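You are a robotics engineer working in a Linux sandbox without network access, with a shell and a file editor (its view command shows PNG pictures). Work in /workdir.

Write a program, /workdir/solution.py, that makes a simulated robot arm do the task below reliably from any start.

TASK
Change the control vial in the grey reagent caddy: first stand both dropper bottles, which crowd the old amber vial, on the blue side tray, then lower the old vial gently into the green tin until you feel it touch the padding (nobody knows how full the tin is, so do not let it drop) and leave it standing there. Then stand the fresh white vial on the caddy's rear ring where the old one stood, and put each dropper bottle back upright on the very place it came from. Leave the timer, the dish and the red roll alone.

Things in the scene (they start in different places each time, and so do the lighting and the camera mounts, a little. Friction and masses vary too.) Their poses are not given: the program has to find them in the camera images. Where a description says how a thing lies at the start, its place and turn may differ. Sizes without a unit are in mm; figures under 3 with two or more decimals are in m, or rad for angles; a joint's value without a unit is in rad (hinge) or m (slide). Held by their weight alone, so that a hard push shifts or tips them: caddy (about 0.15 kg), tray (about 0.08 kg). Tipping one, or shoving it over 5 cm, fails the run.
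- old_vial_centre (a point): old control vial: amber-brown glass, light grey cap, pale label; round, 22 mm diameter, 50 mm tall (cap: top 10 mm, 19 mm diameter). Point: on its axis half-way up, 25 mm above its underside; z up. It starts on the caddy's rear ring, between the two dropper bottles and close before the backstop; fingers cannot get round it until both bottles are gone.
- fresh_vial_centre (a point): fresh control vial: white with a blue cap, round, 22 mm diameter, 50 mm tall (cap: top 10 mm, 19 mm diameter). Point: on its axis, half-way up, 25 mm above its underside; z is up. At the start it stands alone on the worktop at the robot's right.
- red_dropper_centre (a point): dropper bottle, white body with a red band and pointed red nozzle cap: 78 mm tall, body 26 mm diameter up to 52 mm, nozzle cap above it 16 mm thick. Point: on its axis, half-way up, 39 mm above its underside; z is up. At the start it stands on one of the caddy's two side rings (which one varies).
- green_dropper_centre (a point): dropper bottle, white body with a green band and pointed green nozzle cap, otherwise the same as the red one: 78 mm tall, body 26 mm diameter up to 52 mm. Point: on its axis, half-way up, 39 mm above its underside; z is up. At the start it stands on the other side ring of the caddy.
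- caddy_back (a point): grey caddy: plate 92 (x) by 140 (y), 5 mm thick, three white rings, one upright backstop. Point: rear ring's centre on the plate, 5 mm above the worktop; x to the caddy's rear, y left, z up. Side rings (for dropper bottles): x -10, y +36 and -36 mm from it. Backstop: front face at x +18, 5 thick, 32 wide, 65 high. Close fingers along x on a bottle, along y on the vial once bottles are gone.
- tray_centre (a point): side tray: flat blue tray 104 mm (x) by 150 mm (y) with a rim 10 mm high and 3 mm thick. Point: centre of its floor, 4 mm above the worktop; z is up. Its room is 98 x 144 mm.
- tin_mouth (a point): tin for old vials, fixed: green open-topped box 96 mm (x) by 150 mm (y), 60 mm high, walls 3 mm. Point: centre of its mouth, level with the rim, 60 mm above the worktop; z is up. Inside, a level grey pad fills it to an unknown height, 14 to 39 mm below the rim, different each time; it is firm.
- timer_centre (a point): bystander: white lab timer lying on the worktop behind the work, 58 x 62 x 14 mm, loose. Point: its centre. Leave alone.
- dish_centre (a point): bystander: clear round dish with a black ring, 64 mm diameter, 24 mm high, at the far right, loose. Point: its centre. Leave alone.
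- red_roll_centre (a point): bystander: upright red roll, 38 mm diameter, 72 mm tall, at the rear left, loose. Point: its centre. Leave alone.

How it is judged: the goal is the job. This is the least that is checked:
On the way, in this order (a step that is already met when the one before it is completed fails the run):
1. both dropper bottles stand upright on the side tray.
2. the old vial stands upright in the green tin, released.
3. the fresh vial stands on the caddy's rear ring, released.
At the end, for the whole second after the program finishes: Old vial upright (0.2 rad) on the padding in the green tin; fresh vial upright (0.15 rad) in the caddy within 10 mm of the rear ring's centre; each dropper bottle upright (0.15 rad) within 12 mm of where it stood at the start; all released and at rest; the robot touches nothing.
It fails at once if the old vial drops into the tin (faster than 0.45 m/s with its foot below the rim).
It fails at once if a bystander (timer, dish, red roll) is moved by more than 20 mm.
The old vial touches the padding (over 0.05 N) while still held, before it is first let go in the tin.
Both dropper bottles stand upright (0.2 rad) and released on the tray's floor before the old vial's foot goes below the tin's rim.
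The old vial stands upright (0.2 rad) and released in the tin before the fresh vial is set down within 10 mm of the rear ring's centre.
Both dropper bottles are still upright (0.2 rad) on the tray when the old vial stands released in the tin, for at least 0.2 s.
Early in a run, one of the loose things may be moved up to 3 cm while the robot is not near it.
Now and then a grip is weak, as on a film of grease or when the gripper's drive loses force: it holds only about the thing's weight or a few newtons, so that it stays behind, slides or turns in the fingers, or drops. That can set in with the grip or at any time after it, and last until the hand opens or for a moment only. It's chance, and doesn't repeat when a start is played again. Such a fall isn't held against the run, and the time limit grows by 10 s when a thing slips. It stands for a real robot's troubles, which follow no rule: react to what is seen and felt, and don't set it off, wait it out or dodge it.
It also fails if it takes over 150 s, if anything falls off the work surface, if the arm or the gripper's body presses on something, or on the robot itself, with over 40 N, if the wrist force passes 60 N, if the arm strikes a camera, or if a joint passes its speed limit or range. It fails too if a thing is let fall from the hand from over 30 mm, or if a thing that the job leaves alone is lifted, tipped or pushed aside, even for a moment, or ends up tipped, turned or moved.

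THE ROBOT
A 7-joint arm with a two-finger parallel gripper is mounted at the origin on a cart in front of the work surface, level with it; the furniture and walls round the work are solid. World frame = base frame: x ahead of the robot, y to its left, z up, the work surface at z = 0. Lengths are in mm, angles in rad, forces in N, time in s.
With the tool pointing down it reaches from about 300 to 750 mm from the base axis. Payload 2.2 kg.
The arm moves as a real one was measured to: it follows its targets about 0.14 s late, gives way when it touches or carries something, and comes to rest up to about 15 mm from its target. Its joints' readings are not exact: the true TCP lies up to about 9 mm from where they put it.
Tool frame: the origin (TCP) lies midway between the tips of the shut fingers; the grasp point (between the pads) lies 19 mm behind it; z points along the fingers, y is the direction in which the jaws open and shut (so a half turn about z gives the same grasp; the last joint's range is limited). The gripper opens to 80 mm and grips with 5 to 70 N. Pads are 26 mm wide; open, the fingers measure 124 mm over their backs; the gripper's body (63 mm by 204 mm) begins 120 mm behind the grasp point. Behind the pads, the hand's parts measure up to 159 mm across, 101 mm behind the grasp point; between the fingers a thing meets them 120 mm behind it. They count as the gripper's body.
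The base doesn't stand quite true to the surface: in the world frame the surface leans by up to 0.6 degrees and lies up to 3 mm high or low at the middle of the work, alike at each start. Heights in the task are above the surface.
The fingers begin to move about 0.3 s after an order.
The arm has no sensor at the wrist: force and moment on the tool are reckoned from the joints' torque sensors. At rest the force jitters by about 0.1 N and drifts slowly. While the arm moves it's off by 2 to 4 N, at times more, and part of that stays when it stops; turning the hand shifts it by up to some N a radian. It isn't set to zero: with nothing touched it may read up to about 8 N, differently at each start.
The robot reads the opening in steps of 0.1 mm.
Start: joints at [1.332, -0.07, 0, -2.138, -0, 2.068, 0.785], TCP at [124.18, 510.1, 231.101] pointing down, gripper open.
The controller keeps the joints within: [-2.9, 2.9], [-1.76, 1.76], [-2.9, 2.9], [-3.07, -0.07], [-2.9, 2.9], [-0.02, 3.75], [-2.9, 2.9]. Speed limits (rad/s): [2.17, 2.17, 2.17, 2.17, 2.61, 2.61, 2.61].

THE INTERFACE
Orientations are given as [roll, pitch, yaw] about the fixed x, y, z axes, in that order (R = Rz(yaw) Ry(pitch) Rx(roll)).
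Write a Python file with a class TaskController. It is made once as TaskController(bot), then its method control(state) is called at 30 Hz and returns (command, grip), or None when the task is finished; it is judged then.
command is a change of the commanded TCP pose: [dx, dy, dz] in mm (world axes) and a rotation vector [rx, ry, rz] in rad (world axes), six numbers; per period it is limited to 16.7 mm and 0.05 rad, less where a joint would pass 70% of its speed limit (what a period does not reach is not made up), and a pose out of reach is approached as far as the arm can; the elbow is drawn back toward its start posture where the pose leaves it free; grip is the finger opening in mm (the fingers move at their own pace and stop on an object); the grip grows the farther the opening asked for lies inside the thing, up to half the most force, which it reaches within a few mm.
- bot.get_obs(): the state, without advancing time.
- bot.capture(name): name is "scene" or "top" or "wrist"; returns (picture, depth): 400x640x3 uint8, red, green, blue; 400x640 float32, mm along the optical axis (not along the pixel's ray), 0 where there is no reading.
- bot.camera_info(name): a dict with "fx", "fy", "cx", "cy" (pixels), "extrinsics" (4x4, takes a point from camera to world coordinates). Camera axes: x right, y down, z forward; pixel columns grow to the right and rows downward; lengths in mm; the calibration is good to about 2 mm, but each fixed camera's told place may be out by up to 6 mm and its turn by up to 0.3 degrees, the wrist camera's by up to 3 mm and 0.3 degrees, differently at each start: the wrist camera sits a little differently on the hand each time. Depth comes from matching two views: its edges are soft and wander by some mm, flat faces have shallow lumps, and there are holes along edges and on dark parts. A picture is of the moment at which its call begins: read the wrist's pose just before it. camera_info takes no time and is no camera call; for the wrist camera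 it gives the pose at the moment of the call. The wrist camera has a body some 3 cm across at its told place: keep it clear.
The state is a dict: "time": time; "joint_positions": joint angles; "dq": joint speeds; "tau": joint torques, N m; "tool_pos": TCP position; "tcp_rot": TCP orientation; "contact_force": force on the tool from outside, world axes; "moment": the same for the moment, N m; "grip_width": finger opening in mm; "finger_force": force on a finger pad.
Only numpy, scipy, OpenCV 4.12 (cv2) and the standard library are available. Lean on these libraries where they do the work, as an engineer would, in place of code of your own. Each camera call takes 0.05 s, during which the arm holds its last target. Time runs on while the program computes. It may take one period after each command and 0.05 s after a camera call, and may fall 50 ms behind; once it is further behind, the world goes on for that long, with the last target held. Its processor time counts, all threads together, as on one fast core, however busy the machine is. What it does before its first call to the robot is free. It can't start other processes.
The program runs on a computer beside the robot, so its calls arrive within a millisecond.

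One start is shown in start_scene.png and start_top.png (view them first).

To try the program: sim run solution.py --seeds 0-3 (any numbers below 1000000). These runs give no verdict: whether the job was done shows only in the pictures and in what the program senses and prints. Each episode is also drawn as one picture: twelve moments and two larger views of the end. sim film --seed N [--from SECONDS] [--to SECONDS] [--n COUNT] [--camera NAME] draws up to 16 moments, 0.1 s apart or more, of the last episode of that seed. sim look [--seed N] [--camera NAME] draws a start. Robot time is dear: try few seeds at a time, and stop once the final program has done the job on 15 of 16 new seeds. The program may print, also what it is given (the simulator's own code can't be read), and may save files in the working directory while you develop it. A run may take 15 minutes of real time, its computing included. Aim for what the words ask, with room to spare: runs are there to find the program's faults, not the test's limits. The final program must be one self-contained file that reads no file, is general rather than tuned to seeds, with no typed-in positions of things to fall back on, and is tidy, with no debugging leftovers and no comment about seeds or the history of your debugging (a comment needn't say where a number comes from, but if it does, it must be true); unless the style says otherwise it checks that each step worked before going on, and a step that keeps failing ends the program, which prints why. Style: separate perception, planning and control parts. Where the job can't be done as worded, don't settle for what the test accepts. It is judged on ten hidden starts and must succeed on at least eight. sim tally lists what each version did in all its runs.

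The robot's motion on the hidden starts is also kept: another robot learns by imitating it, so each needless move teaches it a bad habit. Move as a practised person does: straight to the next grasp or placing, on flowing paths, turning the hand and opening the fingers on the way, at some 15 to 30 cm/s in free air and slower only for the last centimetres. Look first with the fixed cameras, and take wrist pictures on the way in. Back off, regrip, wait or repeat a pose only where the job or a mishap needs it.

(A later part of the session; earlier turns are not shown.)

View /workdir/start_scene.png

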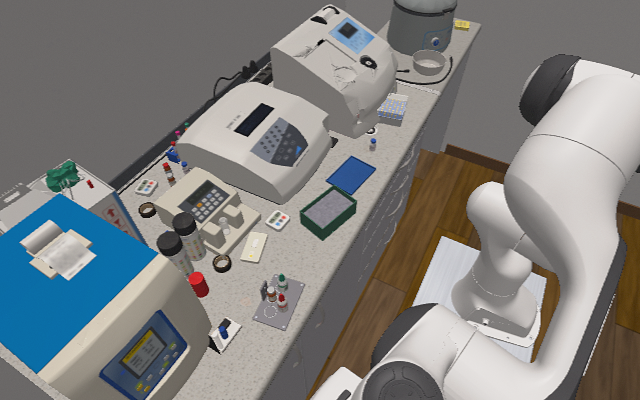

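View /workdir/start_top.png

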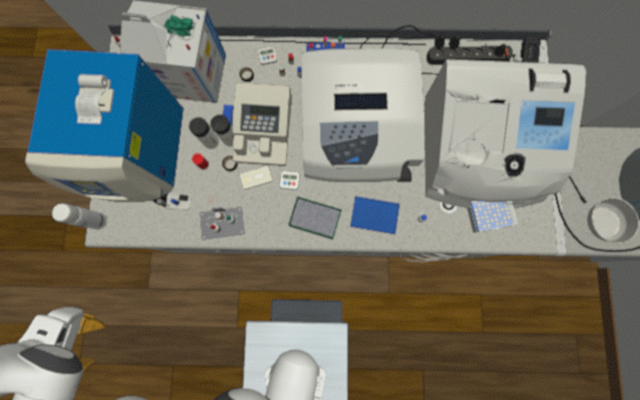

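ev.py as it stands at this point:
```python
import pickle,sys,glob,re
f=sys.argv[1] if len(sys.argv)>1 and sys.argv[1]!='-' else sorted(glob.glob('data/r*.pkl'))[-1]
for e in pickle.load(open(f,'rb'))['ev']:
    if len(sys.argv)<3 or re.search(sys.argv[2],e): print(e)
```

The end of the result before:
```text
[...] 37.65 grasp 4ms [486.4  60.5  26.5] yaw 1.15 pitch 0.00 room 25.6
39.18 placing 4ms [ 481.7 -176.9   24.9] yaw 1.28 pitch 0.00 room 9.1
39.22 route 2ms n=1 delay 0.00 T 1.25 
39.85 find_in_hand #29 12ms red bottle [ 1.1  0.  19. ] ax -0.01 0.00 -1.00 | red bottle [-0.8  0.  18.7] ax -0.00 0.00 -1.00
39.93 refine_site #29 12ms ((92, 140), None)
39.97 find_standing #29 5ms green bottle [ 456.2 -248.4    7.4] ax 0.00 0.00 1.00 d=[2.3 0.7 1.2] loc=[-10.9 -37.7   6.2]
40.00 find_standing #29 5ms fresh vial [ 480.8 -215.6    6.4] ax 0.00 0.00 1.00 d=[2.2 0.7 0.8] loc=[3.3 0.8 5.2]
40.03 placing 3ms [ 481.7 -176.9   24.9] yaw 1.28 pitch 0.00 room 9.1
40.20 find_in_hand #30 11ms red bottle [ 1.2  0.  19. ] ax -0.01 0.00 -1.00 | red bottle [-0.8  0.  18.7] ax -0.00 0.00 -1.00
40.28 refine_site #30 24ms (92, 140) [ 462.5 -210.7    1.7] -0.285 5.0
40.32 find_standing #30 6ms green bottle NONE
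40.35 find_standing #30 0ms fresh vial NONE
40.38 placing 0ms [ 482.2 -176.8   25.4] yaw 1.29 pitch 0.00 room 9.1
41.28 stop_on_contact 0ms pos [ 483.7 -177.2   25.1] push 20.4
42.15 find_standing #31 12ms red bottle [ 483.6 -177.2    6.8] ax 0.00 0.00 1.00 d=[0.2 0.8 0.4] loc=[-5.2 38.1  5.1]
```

View /workdir/pics/film_21_0.png

```bash
cd /workdir; cat > tr.py <<'E'
import pickle,sys,glob,numpy as np
np.set_printoptions(precision=1,suppress=True,linewidth=200,formatter={'float':'{:6.1f}'.format})
f=sys.argv[1] if sys.argv[1]!='-' else sorted(glob.glob('data/r*.pkl'))[-1]
L=pickle.load(open(f,'rb'))['log']; k=int(sys.argv[4]) if len(sys.argv)>4 else 1
for st,r,c,g,e in L[::k]:
    if float(sys.argv[2])<=st['time']<=float(sys.argv[3]): print('%.2f'%st['time'],st['tool_pos'],'e',e[:3],'mrad',e[3:]*1e3,'c',c-st['tool_pos'],'F',st['contact_force'],'g %.0f %.1f %.1f'%(g,st['grip_width'],st['finger_force']))
E
cat > pl.py <<'E'
import pickle,sys,glob,numpy as np,cv2
f=sys.argv[1] if len(sys.argv)>1 else sorted(glob.glob('data/r*.pkl'))[-1]
L=pickle.load(open(f,'rb'))['log']
t=np.array([l[0]['time'] for l in L]);x=np.array([l[0]['tool_pos'] for l in L]);e=np.array([l[4] for l in L]);F=np.array([l[0]['contact_force'] for l in L])
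v=np.linalg.norm(np.gradient(x,t,axis=0),axis=1)
img=np.full((1200,1900,3),255,'u1');sx=1900/t[-1]
cols=[(0,0,255),(0,160,0),(255,0,0)]
def pl(row,ys,lo,hi,name,step):
    for g in np.arange(lo,hi+1e-6,step):
        Y=int(row*200+195-(g-lo)/(hi-lo)*190);cv2.line(img,(0,Y),(1900,Y),(220,220,220));cv2.putText(img,'%g'%g,(0,Y),0,.35,(0,0,0))
    cv2.putText(img,name,(40,row*200+20),0,.6,(0,0,0))
    for y,c in zip(ys,cols): cv2.polylines(img,[np.c_[t*sx,row*200+195-(np.clip(y,lo,hi)-lo)/(hi-lo)*190].astype('i4')],False,c,1,16)
for s in range(0,int(t[-1]),2): cv2.line(img,(int(s*sx),0),(int(s*sx),1200),(235,235,235));cv2.putText(img,str(s),(int(s*sx),1195),0,.4,(0,0,0))
pl(0,[v],0,400,'speed',100);pl(1,[x[:,2]],0,200,'z',50);pl(2,e[:,:3].T,-10,10,'err',5);pl(3,e[:,3:].T*1e3,-50,50,'rot err',25);pl(4,[F[:,2]],-10,30,'Fz',10)
pl(5,[np.array([l[0]['grip_width'] for l in L]),np.array([l[0]['finger_force'] for l in L])],0,50,'grip',10)
cv2.imwrite('a.png',img)
E
python3 pl.py; python3 tr.py - 3.6 5.2; echo; python3 tr.py - 6.6 8.5; echo; python3 tr.py - 20.2 21.3
```

View /workdir/a.png

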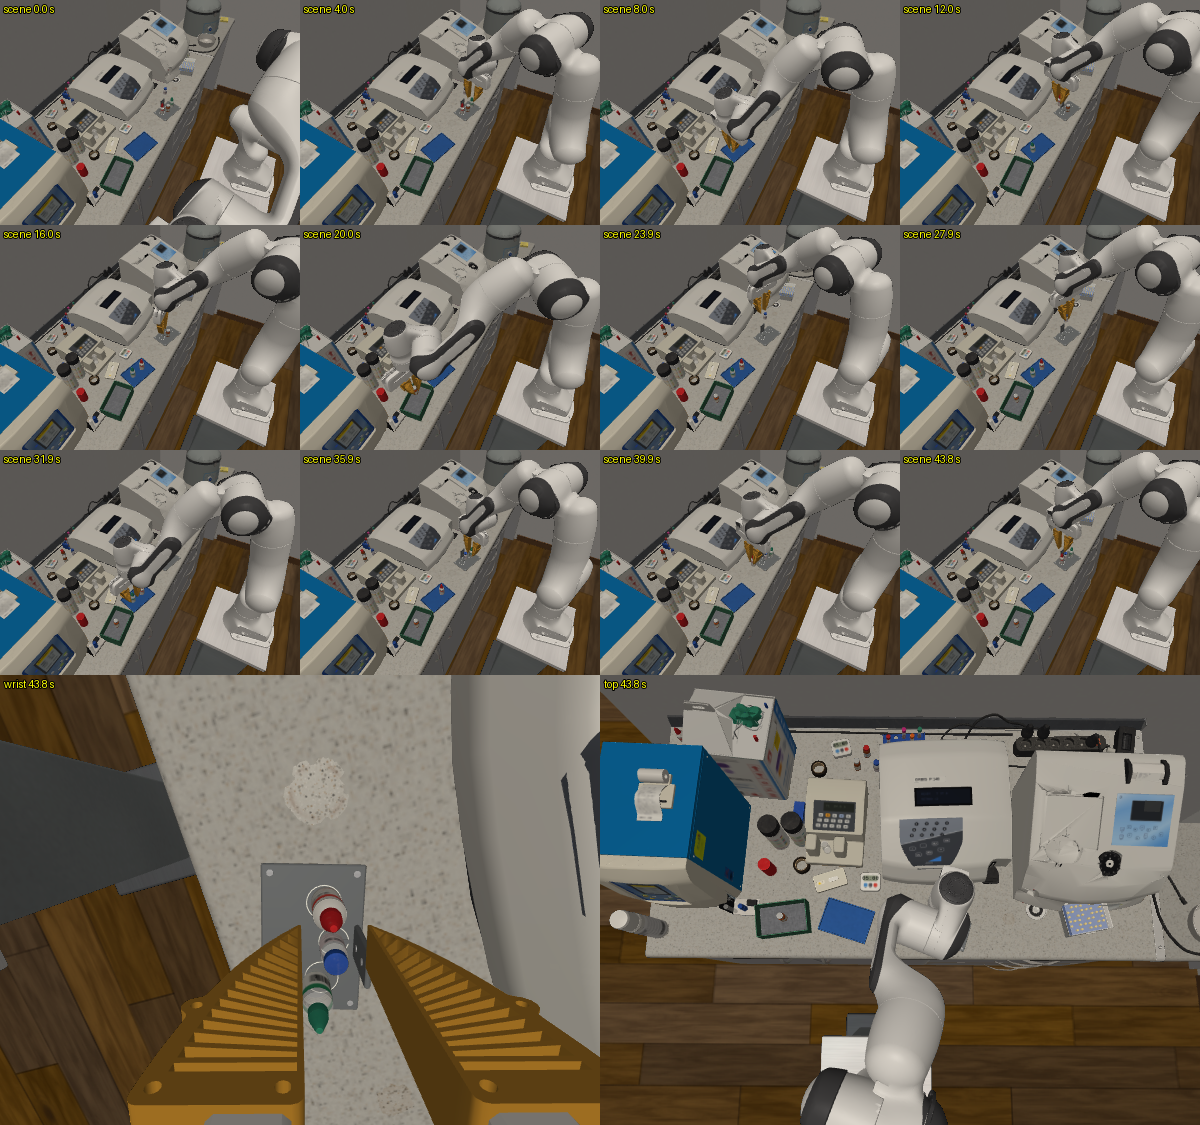

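```text
3.60 [ 450.4 -248.2  106.4] e [   2.1    5.1    4.0] mrad [  30.5  -12.1  -28.9] c [  12.7    0.7    9.8] F [  -0.5   -1.7   -5.0] g 42 57.7 0.0
3.63 [ 452.6 -247.8  105.6] e [   0.4    2.9    4.6] mrad [  34.9  -15.9  -21.6] c [   5.1   -4.8    6.9] F [   1.5   -0.6   -4.2] g 42 54.3 0.0
3.67 [ 454.9 -246.7  105.5] e [  -1.6    0.8    4.5] mrad [  38.2  -18.7  -14.8] c [  -1.7  -10.4   -0.6] F [   0.7    2.4   -2.4] g 42 51.0 0.0
3.70 [ 456.9 -245.7  105.8] e [  -3.6   -0.6    3.7] mrad [  39.9  -19.7  -10.1] c [  -7.3  -14.8  -11.2] F [   2.2    3.0   -2.9] g 42 47.7 0.0
3.73 [ 458.3 -245.1  105.9] e [  -5.1   -1.4    2.5] mrad [  38.9  -18.4   -7.8] c [ -10.5  -16.5  -22.4] F [   3.4    3.2   -2.8] g 42 44.8 0.0
3.77 [ 458.4 -244.8  105.2] e [  -5.5   -1.7    1.1] mrad [  34.1  -16.5   -3.1] c [  -8.7  -16.9  -33.0] F [   1.8    2.3   -1.6] g 42 43.4 0.0
3.80 [ 457.8 -245.2  103.6] e [  -5.2   -1.4   -0.4] mrad [  26.9  -13.4    0.6] c [  -6.7  -14.2  -43.4] F [   1.5    1.6   -0.2] g 42 42.7 0.0
3.83 [ 457.3 -246.1  100.8] e [  -4.9   -0.6   -2.1] mrad [  18.4   -7.6    3.3] c [  -6.3  -10.3  -52.5] F [   1.3    1.5    0.5] g 42 42.3 0.0
3.87 [ 456.8 -247.4   96.8] e [  -4.7    0.6   -3.6] mrad [  10.0   -0.3    5.4] c [  -6.6   -6.1  -59.2] F [   0.5    1.4   -0.5] g 42 42.2 0.0
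3.90 [ 456.4 -248.7   91.3] e [  -4.4    1.8   -4.8] mrad [   3.5    7.0    7.1] c [  -6.7   -2.4  -62.1] F [   1.1    0.6    0.2] g 42 42.1 0.0
3.93 [ 455.8 -249.7   84.4] e [  -3.9    2.8   -5.3] mrad [  -0.5   12.6    8.4] c [  -5.6    0.1  -60.8] F [  -0.5    1.0    0.4] g 42 42.0 0.0
3.97 [ 454.8 -250.3   76.3] e [  -2.9    3.4   -5.2] mrad [  -1.9   15.2    9.2] c [  -2.9    0.8  -55.4] F [   1.0    0.2   -1.4] g 42 42.0 0.0
4.00 [ 453.5 -250.2   67.4] e [  -1.6    3.3   -4.3] mrad [  -1.1   14.2    9.4] c [   1.3   -0.2  -46.3] F [   0.5    1.6   -1.2] g 42 42.0 0.0
4.03 [ 451.9 -249.7   58.1] e [  -0.0    2.8   -2.9] mrad [   1.4    9.9    9.0] c [   5.8   -2.3  -35.2] F [   0.2    0.8   -2.2] g 42 42.0 0.0
4.07 [ 450.4 -249.0   49.2] e [   1.4    2.1   -1.4] mrad [   4.8    2.8    8.1] c [   9.5   -4.5  -23.8] F [  -0.0    1.4   -3.1] g 42 42.0 0.0
4.10 [ 449.4 -248.2   41.3] e [   2.5    1.3    0.2] mrad [   8.7   -5.6    6.9] c [  11.6   -6.3  -12.8] F [   0.8    0.4   -3.6] g 42 42.0 0.0
4.13 [ 448.7 -247.4   34.5] e [   3.2    0.5    1.6] mrad [  12.8  -13.7    4.5] c [  12.6   -7.8   -2.8] F [   1.5    1.1   -4.0] g 42 42.0 0.0
4.17 [ 448.5 -246.9   29.1] e [   3.3    0.0    2.8] mrad [  16.3  -20.9    0.9] c [  12.5   -8.5    4.9] F [   0.3    3.1   -5.0] g 42 42.0 0.0
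4.20 [ 448.8 -246.7   25.3] e [   3.0   -0.2    3.6] mrad [  18.9  -26.6   -2.8] c [  11.0   -8.1    9.7] F [   1.0    2.7   -3.8] g 17 42.0 0.0
4.23 [ 449.6 -246.7   23.1] e [   2.3   -0.2    3.9] mrad [  20.1  -30.0   -5.3] c [   8.1   -7.3   11.2] F [   2.4    0.8   -3.8] g 17 42.0 0.0
4.27 [ 450.8 -247.1   22.2] e [   1.1    0.2    3.8] mrad [  20.6  -30.6   -6.4] c [   4.2   -5.7    9.3] F [   2.7    0.9   -4.2] g 17 42.0 0.0
4.30 [ 452.0 -247.5   22.3] e [  -0.1    0.6    3.4] mrad [  20.2  -29.1   -6.1] c [   1.2   -4.0    5.5] F [   2.8    1.7   -4.7] g 17 42.0 0.0
4.33 [ 452.8 -248.2   22.7] e [  -1.0    1.3    3.0] mrad [  19.5  -26.7   -4.7] c [  -0.1   -1.1    3.5] F [   0.8    1.9   -3.5] g 17 42.0 0.0
4.37 [ 453.2 -249.2   22.9] e [  -1.4    2.3    2.8] mrad [  19.0  -23.9   -2.5] c [  -0.1    2.4    4.3] F [  -0.2    0.7   -4.0] g 17 42.0 0.0
4.40 [ 453.3 -250.1   22.8] e [  -1.4    3.2    2.9] mrad [  18.3  -21.8   -0.1] c [   0.5    5.3    6.2] F [   0.1    0.8   -3.7] g 17 42.0 0.0
4.43 [ 453.3 -250.7   22.5] e [  -1.4    3.9    3.2] mrad [  17.3  -20.1    2.1] c [   0.4    7.3    8.2] F [   1.0    2.0   -3.2] g 17 42.0 0.0
4.47 [ 453.3 -251.0   22.1] e [  -1.4    4.1    3.5] mrad [  15.8  -18.9    3.6] c [   0.1    7.6   10.0] F [   1.6    0.6   -2.4] g 17 42.0 0.0
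4.50 [ 453.4 -250.8   21.9] e [  -1.5    3.9    3.8] mrad [  13.9  -17.9    4.4] c [  -0.8    6.6   11.2] F [   1.4    0.4   -2.0] g 17 42.0 0.0
4.53 [ 453.6 -250.2   21.8] e [  -1.7    3.3    3.8] mrad [  11.7  -16.7    4.7] c [  -2.2    4.6   11.6] F [   1.2    0.5   -1.5] g 17 40.9 0.0
4.57 [ 454.0 -249.4   22.0] e [  -2.1    2.5    3.6] mrad [   9.5  -15.2    4.6] c [  -4.1    2.6   11.4] F [   1.5    1.0   -2.5] g 17 38.6 0.0
4.60 [ 454.4 -248.6   22.4] e [  -2.5    1.7    3.3] mrad [   7.3  -13.5    4.4] c [  -5.8    1.1   10.7] F [   1.1    1.3   -2.0] g 17 35.9 0.0
4.63 [ 454.6 -248.0   22.8] e [  -2.8    1.1    2.8] mrad [   5.5  -11.7    4.0] c [  -6.6    0.6    9.8] F [   0.0    1.6   -2.2] g 17 32.7 0.0
4.67 [ 454.7 -247.8   23.3] e [  -2.8    0.9    2.3] mrad [   4.1  -10.1    3.6] c [  -6.5    1.1    9.0] F [   0.1    1.8   -3.1] g 17 29.6 0.0
4.70 [ 454.4 -247.7   23.8] e [  -2.5    0.8    1.8] mrad [   2.9   -8.6    3.4] c [  -5.5    2.0    8.5] F [   0.8    1.9   -1.7] g 17 26.3 0.0
4.73 [ 453.9 -247.9   24.1] e [  -2.0    1.0    1.5] mrad [   2.0   -7.2    3.2] c [  -4.3    2.9   11.5] F [   0.9    1.4   -2.3] g 17 23.2 34.0
4.77 [ 453.3 -248.0   24.4] e [  -1.4    1.1    1.3] mrad [   1.2   -6.2    2.8] c [  -2.9    3.3   17.6] F [   1.1    0.8   -3.3] g 17 23.2 35.0
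4.80 [ 452.7 -248.0   24.6] e [  -0.8    1.1    1.5] mrad [   0.6   -5.8    1.2] c [  -1.4    3.6   26.0] F [   0.3    1.3   -3.8] g 17 23.2 35.0
4.83 [ 452.3 -248.2   25.3] e [  -0.4    1.3    1.9] mrad [   1.0   -5.9   -1.9] c [  -0.8    4.8   35.6] F [   0.9    1.4   -4.3] g 17 23.2 35.0
4.87 [ 452.2 -248.8   26.6] e [  -0.3    1.9    2.5] mrad [   3.4   -6.0   -4.9] c [  -2.0    7.8   45.1] F [  -0.1    0.2   -5.1] g 17 23.2 35.0
4.90 [ 452.3 -249.3   29.0] e [  -0.4    2.5    3.1] mrad [   6.6   -7.1   -7.1] c [  -2.7    9.8   53.9] F [   0.8    1.1   -5.3] g 17 23.2 35.0
4.93 [ 452.2 -249.5   32.6] e [  -0.3    2.6    3.8] mrad [   9.7   -9.2   -8.5] c [  -2.1    9.6   61.4] F [   1.1    1.8   -6.2] g 17 23.2 35.0
4.97 [ 452.1 -249.1   37.6] e [  -0.2    2.2    4.3] mrad [  11.9  -11.9   -9.0] c [  -1.5    7.2   66.5] F [  -0.0    0.1   -5.3] g 17 23.2 35.0
5.00 [ 452.0 -248.0   44.0] e [  -0.2    1.1    4.5] mrad [  12.6  -14.0   -9.0] c [  -1.9    2.8   68.3] F [  -0.0    1.0   -6.4] g 17 23.2 35.0
5.03 [ 452.4 -246.5   51.8] e [  -0.5   -0.4    4.2] mrad [  11.6  -14.8   -8.8] c [  -3.9   -2.2   66.4] F [   2.5    1.4   -3.6] g 17 23.2 35.0
5.07 [ 453.1 -245.1   60.8] e [  -1.2   -1.8    3.4] mrad [   9.1  -13.7   -8.6] c [  -7.1   -6.1   60.9] F [   1.0    2.0   -4.4] g 17 23.2 35.0
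5.10 [ 454.0 -244.1   70.6] e [  -2.1   -2.8    2.1] mrad [   5.6  -10.6   -8.6] c [ -10.5   -7.7   52.2] F [   0.4    2.7   -3.3] g 17 23.2 35.0
5.13 [ 454.7 -243.9   80.8] e [  -2.9   -2.9    0.5] mrad [   2.0   -5.8   -8.6] c [ -12.5   -6.4   41.9] F [   2.1    2.4   -2.6] g 17 23.2 35.0
5.17 [ 455.0 -244.6   90.5] e [  -3.1   -2.3   -0.9] mrad [  -1.3    0.1   -8.4] c [ -12.2   -2.5   31.5] F [   1.8    0.8    0.4] g 17 23.2 35.0
5.20 [ 454.6 -245.7   99.2] e [  -2.7   -1.2   -2.1] mrad [  -4.1    6.5   -7.5] c [  -9.7    4.3   21.8] F [   2.3    2.0   -1.8] g 17 23.2 35.0

6.60 [ 480.5   57.9  120.2] e [   3.3    4.6    0.3] mrad [   6.6    8.8   -9.1] c [  19.5   39.7    3.9] F [   0.0   -0.9   -2.9] g 17 23.2 35.0
6.63 [ 482.8   59.3  120.3] e [   1.8    5.9    0.2] mrad [   6.6   10.0   -5.7] c [  16.4   50.0    1.7] F [   0.2   -0.9   -3.1] g 17 23.2 35.0
6.67 [ 485.5   62.5  120.9] e [   0.1    6.1   -0.4] mrad [   6.6   11.9   -2.1] c [  13.4   55.0   -1.1] F [   0.9   -0.6   -2.8] g 17 23.2 35.0
6.70 [ 488.3   67.8  121.6] e [  -1.2    5.3   -1.0] mrad [   6.5   14.0    0.8] c [  11.5   53.4   -3.4] F [   2.8   -1.0   -3.0] g 17 23.2 35.0
6.73 [ 490.7   75.0  122.1] e [  -1.9    3.5   -1.6] mrad [   6.3   15.8    2.5] c [  11.1   46.4   -4.5] F [   1.8   -2.1   -2.8] g 17 23.2 35.0
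6.77 [ 492.7   83.6  122.2] e [  -1.8    1.2   -1.7] mrad [   5.9   17.2    2.7] c [  12.1   36.1   -4.2] F [   1.4   -0.9   -3.5] g 17 23.2 35.0
6.80 [ 494.1   92.5  122.0] e [  -1.1   -1.2   -1.4] mrad [   5.5   17.8    1.4] c [  13.9   24.9   -2.7] F [   0.3    2.7   -3.2] g 17 23.2 35.0
6.83 [ 495.2  100.8  121.4] e [   0.0   -2.9   -0.9] mrad [   5.2   17.4   -0.9] c [  15.6   15.2   -0.6] F [   1.6    2.7   -4.3] g 17 23.2 35.0
6.87 [ 496.1  107.8  120.7] e [   1.1   -3.6   -0.2] mrad [   5.0   16.1   -3.7] c [  16.2    8.3    1.4] F [  -0.8    5.8   -2.7] g 17 23.2 35.0
6.90 [ 497.2  112.9  120.1] e [   1.8   -3.2    0.4] mrad [   5.1   14.1   -6.2] c [  14.9    4.6    2.8] F [   0.6    3.0    0.4] g 17 23.2 35.0
6.93 [ 498.6  116.3  119.7] e [   1.9   -1.9    0.8] mrad [   5.3   12.0   -7.8] c [  11.7    3.6    3.3] F [   0.8    3.5   -2.9] g 17 23.2 35.0
6.97 [ 500.3  118.0  119.5] e [   1.4   -0.3    1.0] mrad [   5.5   10.0   -8.4] c [   7.4    4.6   -0.0] F [   0.0    2.0   -3.1] g 17 23.2 35.0
7.00 [ 502.0  118.8  119.5] e [   0.4    1.3    0.9] mrad [   5.6    8.4   -7.9] c [   3.1    6.5   -6.4] F [   0.3    1.9   -4.1] g 17 23.2 35.0
7.03 [ 503.5  119.1  119.4] e [  -0.7    2.2    0.6] mrad [   5.3    7.4   -6.7] c [   0.1    7.8  -14.9] F [   1.8   -0.1   -3.9] g 17 23.2 35.0
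7.07 [ 504.4  119.5  118.9] e [  -1.4    2.4    0.1] mrad [   4.8    6.7   -5.4] c [  -0.4    9.1  -24.2] F [   1.1    1.8   -1.8] g 17 23.2 35.0
7.10 [ 504.4  119.7  117.5] e [  -1.4    2.3   -0.6] mrad [   4.8    4.9   -3.9] c [   2.8   10.7  -33.2] F [   0.5    2.3   -0.7] g 17 23.2 35.0
7.13 [ 504.1  119.9  115.2] e [  -1.1    2.1   -1.4] mrad [   4.9    3.0   -2.7] c [   4.0   10.7  -42.3] F [   0.6    1.9    0.0] g 17 23.2 35.0
7.17 [ 504.2  120.4  111.9] e [  -1.2    1.5   -2.5] mrad [   4.7    2.5   -1.8] c [   2.1    8.6  -50.5] F [   1.6    1.8    0.4] g 17 23.2 35.0
7.20 [ 504.8  121.3  107.3] e [  -1.8    0.7   -3.4] mrad [   4.1    3.4   -1.2] c [  -1.4    5.7  -56.1] F [   1.9    3.3   -0.5] g 17 23.2 35.0
7.23 [ 505.7  122.3  101.2] e [  -2.7   -0.3   -3.9] mrad [   3.1    5.0   -1.0] c [  -4.8    3.0  -57.7] F [   2.7    2.5   -0.9] g 17 23.2 35.0
7.27 [ 506.3  123.0   93.6] e [  -3.3   -1.1   -3.8] mrad [   2.1    6.4   -1.1] c [  -6.2    1.2  -54.6] F [   2.4    3.4    1.6] g 17 23.2 35.0
7.30 [ 506.2  123.5   84.6] e [  -3.2   -1.5   -2.8] mrad [   1.3    6.7   -1.4] c [  -4.8    1.0  -46.8] F [   2.6   -0.4   -1.6] g 17 23.2 35.0
7.33 [ 505.3  123.5   74.7] e [  -2.3   -1.5   -1.2] mrad [   0.8    5.2   -1.5] c [  -0.9    1.7  -36.1] F [   1.1    1.3   -2.2] g 17 23.2 35.0
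7.37 [ 503.9  123.3   64.7] e [  -0.8   -1.3    0.6] mrad [   0.8    1.9   -1.5] c [   4.6    2.5  -24.4] F [   1.6    1.8   -2.5] g 17 23.2 35.0
7.40 [ 502.2  123.1   55.5] e [   0.8   -1.2    2.1] mrad [   1.2   -2.8   -1.5] c [   9.4    2.7  -13.8] F [   0.7    0.2   -4.1] g 17 23.2 35.0
7.43 [ 500.9  123.0   47.6] e [   2.1   -1.0    3.1] mrad [   1.9   -8.1   -1.5] c [  12.1    2.6   -6.3] F [   2.5   -0.4   -4.9] g 17 23.2 35.0
7.47 [ 500.3  122.9   41.3] e [   2.7   -1.0    3.4] mrad [   2.3  -12.1   -1.4] c [  12.2    2.4   -2.0] F [   2.4    1.6   -5.2] g 17 23.2 35.0
7.50 [ 500.2  122.9   36.7] e [   2.8   -0.9    3.1] mrad [   2.6  -14.9   -1.1] c [  11.2    2.3    0.4] F [   1.7    3.0   -3.1] g 17 23.2 35.0
7.53 [ 500.8  122.8   33.5] e [   2.2   -0.9    2.3] mrad [   2.6  -15.9   -0.6] c [   8.4    2.0    1.3] F [   2.5    2.3   -3.6] g 17 23.2 35.0
7.57 [ 501.8  122.8   31.5] e [   1.2   -0.9    1.3] mrad [   2.4  -15.4   -0.1] c [   5.3    1.8    1.2] F [   1.7    2.3   -3.2] g 17 23.2 35.0
7.60 [ 502.7  122.8   30.3] e [   0.3   -0.9    0.4] mrad [   1.9  -13.8    0.4] c [   2.8    1.7   -0.0] F [   3.2    2.0   -3.7] g 17 23.2 35.0
7.63 [ 503.5  122.8   29.6] e [  -0.5   -0.8   -0.2] mrad [   1.4  -11.6    0.8] c [   1.5    1.5   -3.0] F [   1.5    2.4   -3.7] g 17 23.2 35.0
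7.67 [ 504.1  122.8   29.3] e [  -1.0   -0.9   -0.7] mrad [   1.0   -9.9    1.0] c [   0.3    1.1   -6.3] F [   2.3    2.5   -3.1] g 17 23.2 35.0
7.70 [ 504.6  122.9   29.0] e [  -1.6   -1.0   -1.2] mrad [   0.5   -8.0    1.1] c [  -1.2    0.4   -8.5] F [   2.2    2.4   -2.9] g 17 23.2 35.0
7.73 [ 505.0  123.0   28.6] e [  -2.0   -1.1   -1.6] mrad [  -0.1   -6.0    1.1] c [  -2.4   -0.2   -9.3] F [   2.2    2.9   -3.2] g 17 23.2 35.0
7.77 [ 505.2  123.1   27.9] e [  -2.2   -1.2   -1.6] mrad [  -0.6   -4.1    1.1] c [  -2.8   -0.5   -8.8] F [   3.0    2.8   -2.6] g 17 23.2 35.0
7.80 [ 505.1  123.1   26.9] e [  -2.1   -1.1   -1.3] mrad [  -1.0   -2.7    1.1] c [  -2.1   -0.4   -7.3] F [   2.0    2.3   -2.3] g 17 23.2 35.0
7.83 [ 504.7  122.9   25.6] e [  -1.7   -1.0   -0.7] mrad [  -1.2   -2.1    1.2] c [  -0.5    0.1   -5.3] F [   1.9    1.8   -1.5] g 17 23.2 35.0
7.87 [ 504.4  122.8   24.6] e [  -1.4   -0.9   -0.5] mrad [  -1.4   -1.4    1.3] c [  -0.3    0.2   -2.2] F [  -3.6    2.0   18.7] g 38 23.2 35.0
7.90 [ 504.7  122.9   24.8] e [  -1.7   -1.0   -0.7] mrad [  -1.7   -0.3    1.2] c [  -2.7   -0.7   -4.2] F [   2.7    1.8    0.7] g 38 23.2 35.0
7.93 [ 504.8  122.9   24.8] e [  -1.8   -1.0   -0.8] mrad [  -1.8    0.0    1.3] c [  -2.5   -0.4   -3.6] F [   2.0    1.9    0.7] g 38 23.2 35.0
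7.97 [ 504.8  122.9   24.8] e [  -1.8   -1.0   -0.7] mrad [  -1.8    0.1    1.3] c [  -2.1   -0.3   -3.5] F [   1.8    1.6    1.5] g 38 23.2 35.0
8.00 [ 504.8  122.9   24.8] e [  -1.8   -1.0   -0.7] mrad [  -1.8    0.1    1.4] c [  -2.1   -0.3   -3.5] F [   1.7    1.8    1.7] g 38 23.2 35.0
8.03 [ 504.8  122.9   24.8] e [  -1.8   -1.0   -0.7] mrad [  -1.8    0.1    1.3] c [  -2.1   -0.3   -3.5] F [   1.8    1.8    1.6] g 38 23.2 35.0
8.07 [ 504.8  122.9   24.8] e [  -1.8   -1.0   -0.7] mrad [  -1.8    0.1    1.3] c [  -2.1   -0.3   -3.5] F [   1.8    1.9    1.5] g 38 23.2 35.0
8.10 [ 504.8  122.9   24.8] e [  -1.8   -1.0   -0.7] mrad [  -1.8    0.1    1.4] c [  -2.1   -0.3   -3.5] F [   1.9    2.0    1.6] g 38 23.2 35.0
8.13 [ 504.8  122.9   24.8] e [  -1.8   -1.0   -0.7] mrad [  -1.8    0.1    1.3] c [  -2.1   -0.3   -3.5] F [   1.9    2.0    1.6] g 38 23.2 35.0
8.17 [ 504.8  122.9   24.8] e [  -1.8   -1.0   -0.7] mrad [  -1.8    0.1    1.4] c [  -2.1   -0.3   -3.5] F [   1.9    1.9    1.6] g 38 23.2 35.0
8.20 [ 504.8  122.9   24.8] e [  -1.8   -1.0   -0.7] mrad [  -1.8    0.1    1.3] c [  -2.1   -0.3   -3.5] F [   2.3    1.8    0.4] g 38 24.5 5.8
8.23 [ 504.8  122.9   24.8] e [  -1.8   -0.9   -0.7] mrad [  -1.7   -0.0    1.4] c [  -1.8   -0.0   -3.3] F [   2.1    1.3   -0.8] g 38 26.7 0.0
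8.27 [ 504.6  122.7   24.6] e [  -1.6   -0.7   -0.5] mrad [  -1.6   -0.4    1.6] c [  -1.2    0.6    0.8] F [   1.7    1.5   -1.1] g 38 29.5 0.0
8.30 [ 504.3  122.5   24.4] e [  -1.3   -0.5   -0.2] mrad [  -1.4   -1.0    1.8] c [  -0.6    1.1    7.7] F [   1.4    1.4   -0.9] g 38 32.5 0.0
8.33 [ 504.2  122.3   24.3] e [  -1.1   -0.4    0.3] mrad [  -1.2   -1.3    2.1] c [  -0.9    1.3   16.8] F [   0.9    0.6   -0.2] g 38 35.2 0.0
8.37 [ 504.2  122.2   24.3] e [  -1.2   -0.3    1.3] mrad [  -1.2   -1.2    2.2] c [  -1.8    1.2   28.7] F [   1.7    0.6   -0.6] g 38 36.7 0.0
8.40 [ 504.3  122.2   24.6] e [  -1.3   -0.3    3.1] mrad [  -1.3   -0.8    2.3] c [  -2.8    0.9   42.5] F [   0.8    1.4   -1.6] g 38 37.3 0.0
8.43 [ 504.4  122.2   25.7] e [  -1.4   -0.3    5.1] mrad [  -1.2   -0.9    2.3] c [  -3.0    1.0   56.1] F [   1.1    0.7   -2.9] g 38 37.7 0.0
8.47 [ 504.2  122.1   28.1] e [  -1.1   -0.1    7.1] mrad [  -0.5   -2.7    2.3] c [  -1.8    1.6   66.9] F [   2.3    0.7   -5.4] g 38 37.9 0.0
8.50 [ 503.9  121.9   32.3] e [  -0.8    0.1    8.4] mrad [   0.6   -5.7    2.3] c [  -1.1    2.3   72.6] F [   1.6    2.8   -6.0] g 38 37.9 0.0

20.20 [ 499.8  276.6  103.2] e [  -2.8    1.3   -3.7] mrad [   1.9   -2.0    1.1] c [  -3.1    6.6  -52.1] F [   8.0   -9.5   -0.7] g 13 18.9 35.0
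20.23 [ 500.6  277.4   96.7] e [  -3.5    0.5   -3.8] mrad [   2.4   -0.3    2.4] c [  -5.0    2.6  -48.5] F [   8.3  -10.7   -1.0] g 13 18.9 35.0
20.27 [ 500.6  278.6   88.9] e [  -3.6   -0.7   -3.1] mrad [   2.2    0.4    3.2] c [  -3.9   -1.9  -39.6] F [   8.7  -10.0   -1.1] g 13 18.9 35.0
20.30 [ 499.9  279.8   80.2] e [  -2.8   -1.9   -1.4] mrad [   1.6   -0.6    3.3] c [   0.1   -5.3  -26.9] F [   8.4   -7.6   -0.4] g 13 18.9 35.0
20.33 [ 498.4  280.6   71.3] e [  -1.3   -2.7    0.6] mrad [   1.1   -3.7    2.7] c [   5.5   -6.6  -13.7] F [   8.4   -8.5   -3.2] g 13 18.9 35.0
20.37 [ 496.7  280.7   63.2] e [   0.4   -2.8    2.6] mrad [   0.9   -8.4    1.8] c [  10.4   -5.6   -2.6] F [   5.9  -10.2   -3.0] g 13 18.9 35.0
20.40 [ 495.5  280.2   56.6] e [   1.6   -2.3    4.0] mrad [   1.5  -13.6    2.4] c [  12.5   -2.9    5.2] F [   7.0   -8.8   -4.1] g 13 18.9 35.0
20.43 [ 495.0  279.2   51.8] e [   2.0   -1.3    4.4] mrad [   2.4  -17.7    4.2] c [  11.7    0.5    9.5] F [   8.9   -9.5   -6.0] g 13 18.9 35.0
20.47 [ 495.3  278.1   48.9] e [   1.7   -0.2    4.0] mrad [   3.2  -20.0    6.4] c [   9.1    3.7   10.4] F [   9.3   -9.1   -5.2] g 13 18.9 35.0
20.50 [ 496.2  277.2   47.6] e [   0.9    0.7    3.0] mrad [   3.7  -20.4    8.4] c [   5.5    5.4    7.5] F [   8.6   -9.9   -4.7] g 13 18.9 35.0
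20.53 [ 497.2  276.8   47.5] e [  -0.2    1.1    1.6] mrad [   3.8  -19.1    9.7] c [   2.2    5.3    1.4] F [   9.0  -10.7   -3.3] g 13 18.9 35.0
20.57 [ 498.2  277.0   47.9] e [  -1.2    0.9    0.3] mrad [   3.2  -16.6    9.8] c [  -0.3    3.2   -4.2] F [   8.6   -9.7   -2.2] g 13 18.9 35.0
20.60 [ 499.0  277.8   48.1] e [  -2.0    0.0   -0.6] mrad [   2.0  -13.2    8.8] c [  -2.3   -0.9   -6.6] F [   8.5   -9.0   -2.2] g 13 18.9 35.0
20.63 [ 499.4  278.8   48.0] e [  -2.4   -0.9   -1.3] mrad [   1.2  -10.1    7.1] c [  -2.5   -3.8   -7.6] F [   8.6   -9.2   -3.7] g 13 18.9 35.0
20.67 [ 499.4  279.7   47.5] e [  -2.3   -1.8   -1.5] mrad [   0.4   -7.3    5.3] c [  -1.8   -6.1   -7.4] F [   8.9   -8.5   -2.9] g 13 18.9 35.0
20.70 [ 499.0  280.1   46.6] e [  -1.9   -2.2   -1.4] mrad [  -0.1   -5.2    3.9] c [  -0.1   -6.6   -6.1] F [   8.4   -8.4   -2.4] g 13 18.9 35.0
20.73 [ 498.3  280.1   45.5] e [  -1.3   -2.2   -0.9] mrad [   0.1   -4.1    3.0] c [   2.1   -5.3   -4.3] F [   7.8   -8.0   -0.6] g 13 18.9 35.0
20.77 [ 497.6  279.5   44.2] e [  -0.6   -1.6   -0.4] mrad [   0.8   -3.6    2.8] c [   3.9   -3.0   -2.9] F [   7.1   -8.2   -1.7] g 13 18.9 35.0
20.80 [ 497.6  279.1   43.5] e [  -0.5   -1.2   -0.5] mrad [   0.9   -2.3    3.0] c [   1.9   -2.3   -1.5] F [   3.7   -9.5    7.2] g 34 18.9 35.0
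20.83 [ 498.2  279.2   43.7] e [  -1.2   -1.3   -0.7] mrad [   0.7   -0.4    3.1] c [  -1.8   -3.7   -2.3] F [   7.6   -9.7    2.4] g 34 18.9 35.0
20.87 [ 498.6  279.0   43.7] e [  -1.5   -1.1   -0.7] mrad [   1.0    0.5    3.2] c [  -1.7   -2.9   -1.6] F [   6.8   -9.8    2.6] g 34 18.9 35.0
20.90 [ 498.7  279.0   43.6] e [  -1.7   -1.1   -0.6] mrad [   1.4    1.2    3.1] c [  -1.6   -3.0   -1.5] F [   5.7   -9.6    3.3] g 34 18.9 35.0
20.93 [ 498.8  279.0   43.6] e [  -1.7   -1.1   -0.6] mrad [   1.8    1.6    2.9] c [  -1.4   -3.2   -1.6] F [   5.5   -9.6    3.1] g 34 18.9 35.0
20.97 [ 498.8  279.0   43.6] e [  -1.7   -1.1   -0.6] mrad [   2.4    1.9    2.5] c [  -1.2   -3.3   -1.6] F [   5.9   -9.6    3.2] g 34 18.9 35.0
21.00 [ 498.8  279.0   43.6] e [  -1.8   -1.1   -0.6] mrad [   2.9    2.2    2.2] c [  -1.3   -3.2   -1.6] F [   5.9   -9.2    3.5] g 34 18.9 35.0
21.03 [ 498.8  279.0   43.6] e [  -1.8   -1.1   -0.6] mrad [   3.4    2.6    2.0] c [  -1.5   -3.1   -1.6] F [   6.1   -9.0    3.3] g 34 18.9 35.0
21.07 [ 498.9  279.0   43.6] e [  -1.8   -1.1   -0.6] mrad [   3.9    3.1    1.7] c [  -1.6   -3.2   -1.6] F [   5.8   -9.4    3.7] g 34 18.9 35.0
21.10 [ 499.0  279.0   43.7] e [  -1.9   -1.1   -0.6] mrad [   4.4    3.5    1.4] c [  -1.8   -3.1   -1.7] F [   6.0   -9.2    3.6] g 34 18.9 35.0
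21.13 [ 499.0  278.9   43.6] e [  -2.0   -1.0   -0.6] mrad [   4.9    4.0    1.2] c [  -2.0   -3.0   -1.5] F [   6.9   -9.4    0.9] g 34 20.2 5.1
21.17 [ 499.1  278.7   43.5] e [  -2.0   -0.9   -0.5] mrad [   5.7    4.2    1.1] c [  -2.0   -2.1   -1.0] F [   6.8   -8.9   -1.1] g 34 22.4 0.0
21.20 [ 499.0  278.3   43.3] e [  -2.0   -0.5   -0.3] mrad [   6.6    4.2    1.2] c [  -2.1   -0.5    3.6] F [   6.5   -8.9   -0.9] g 34 25.1 0.0
21.23 [ 499.0  277.9   43.1] e [  -1.9   -0.0    0.0] mrad [   7.7    4.2    1.4] c [  -2.4    0.7   11.1] F [   7.2   -9.6   -0.8] g 34 28.2 0.0
21.27 [ 499.0  277.6   42.9] e [  -2.0    0.3    0.6] mrad [   8.5    4.3    1.5] c [  -3.2    1.1   21.1] F [   7.5   -9.4   -1.2] g 34 31.0 0.0
21.30 [ 499.1  277.5   43.0] e [  -2.0    0.4    1.7] mrad [   9.0    4.7    1.4] c [  -4.0    0.7   33.5] F [   6.7   -8.4   -1.9] g 34 32.5 0.0
```

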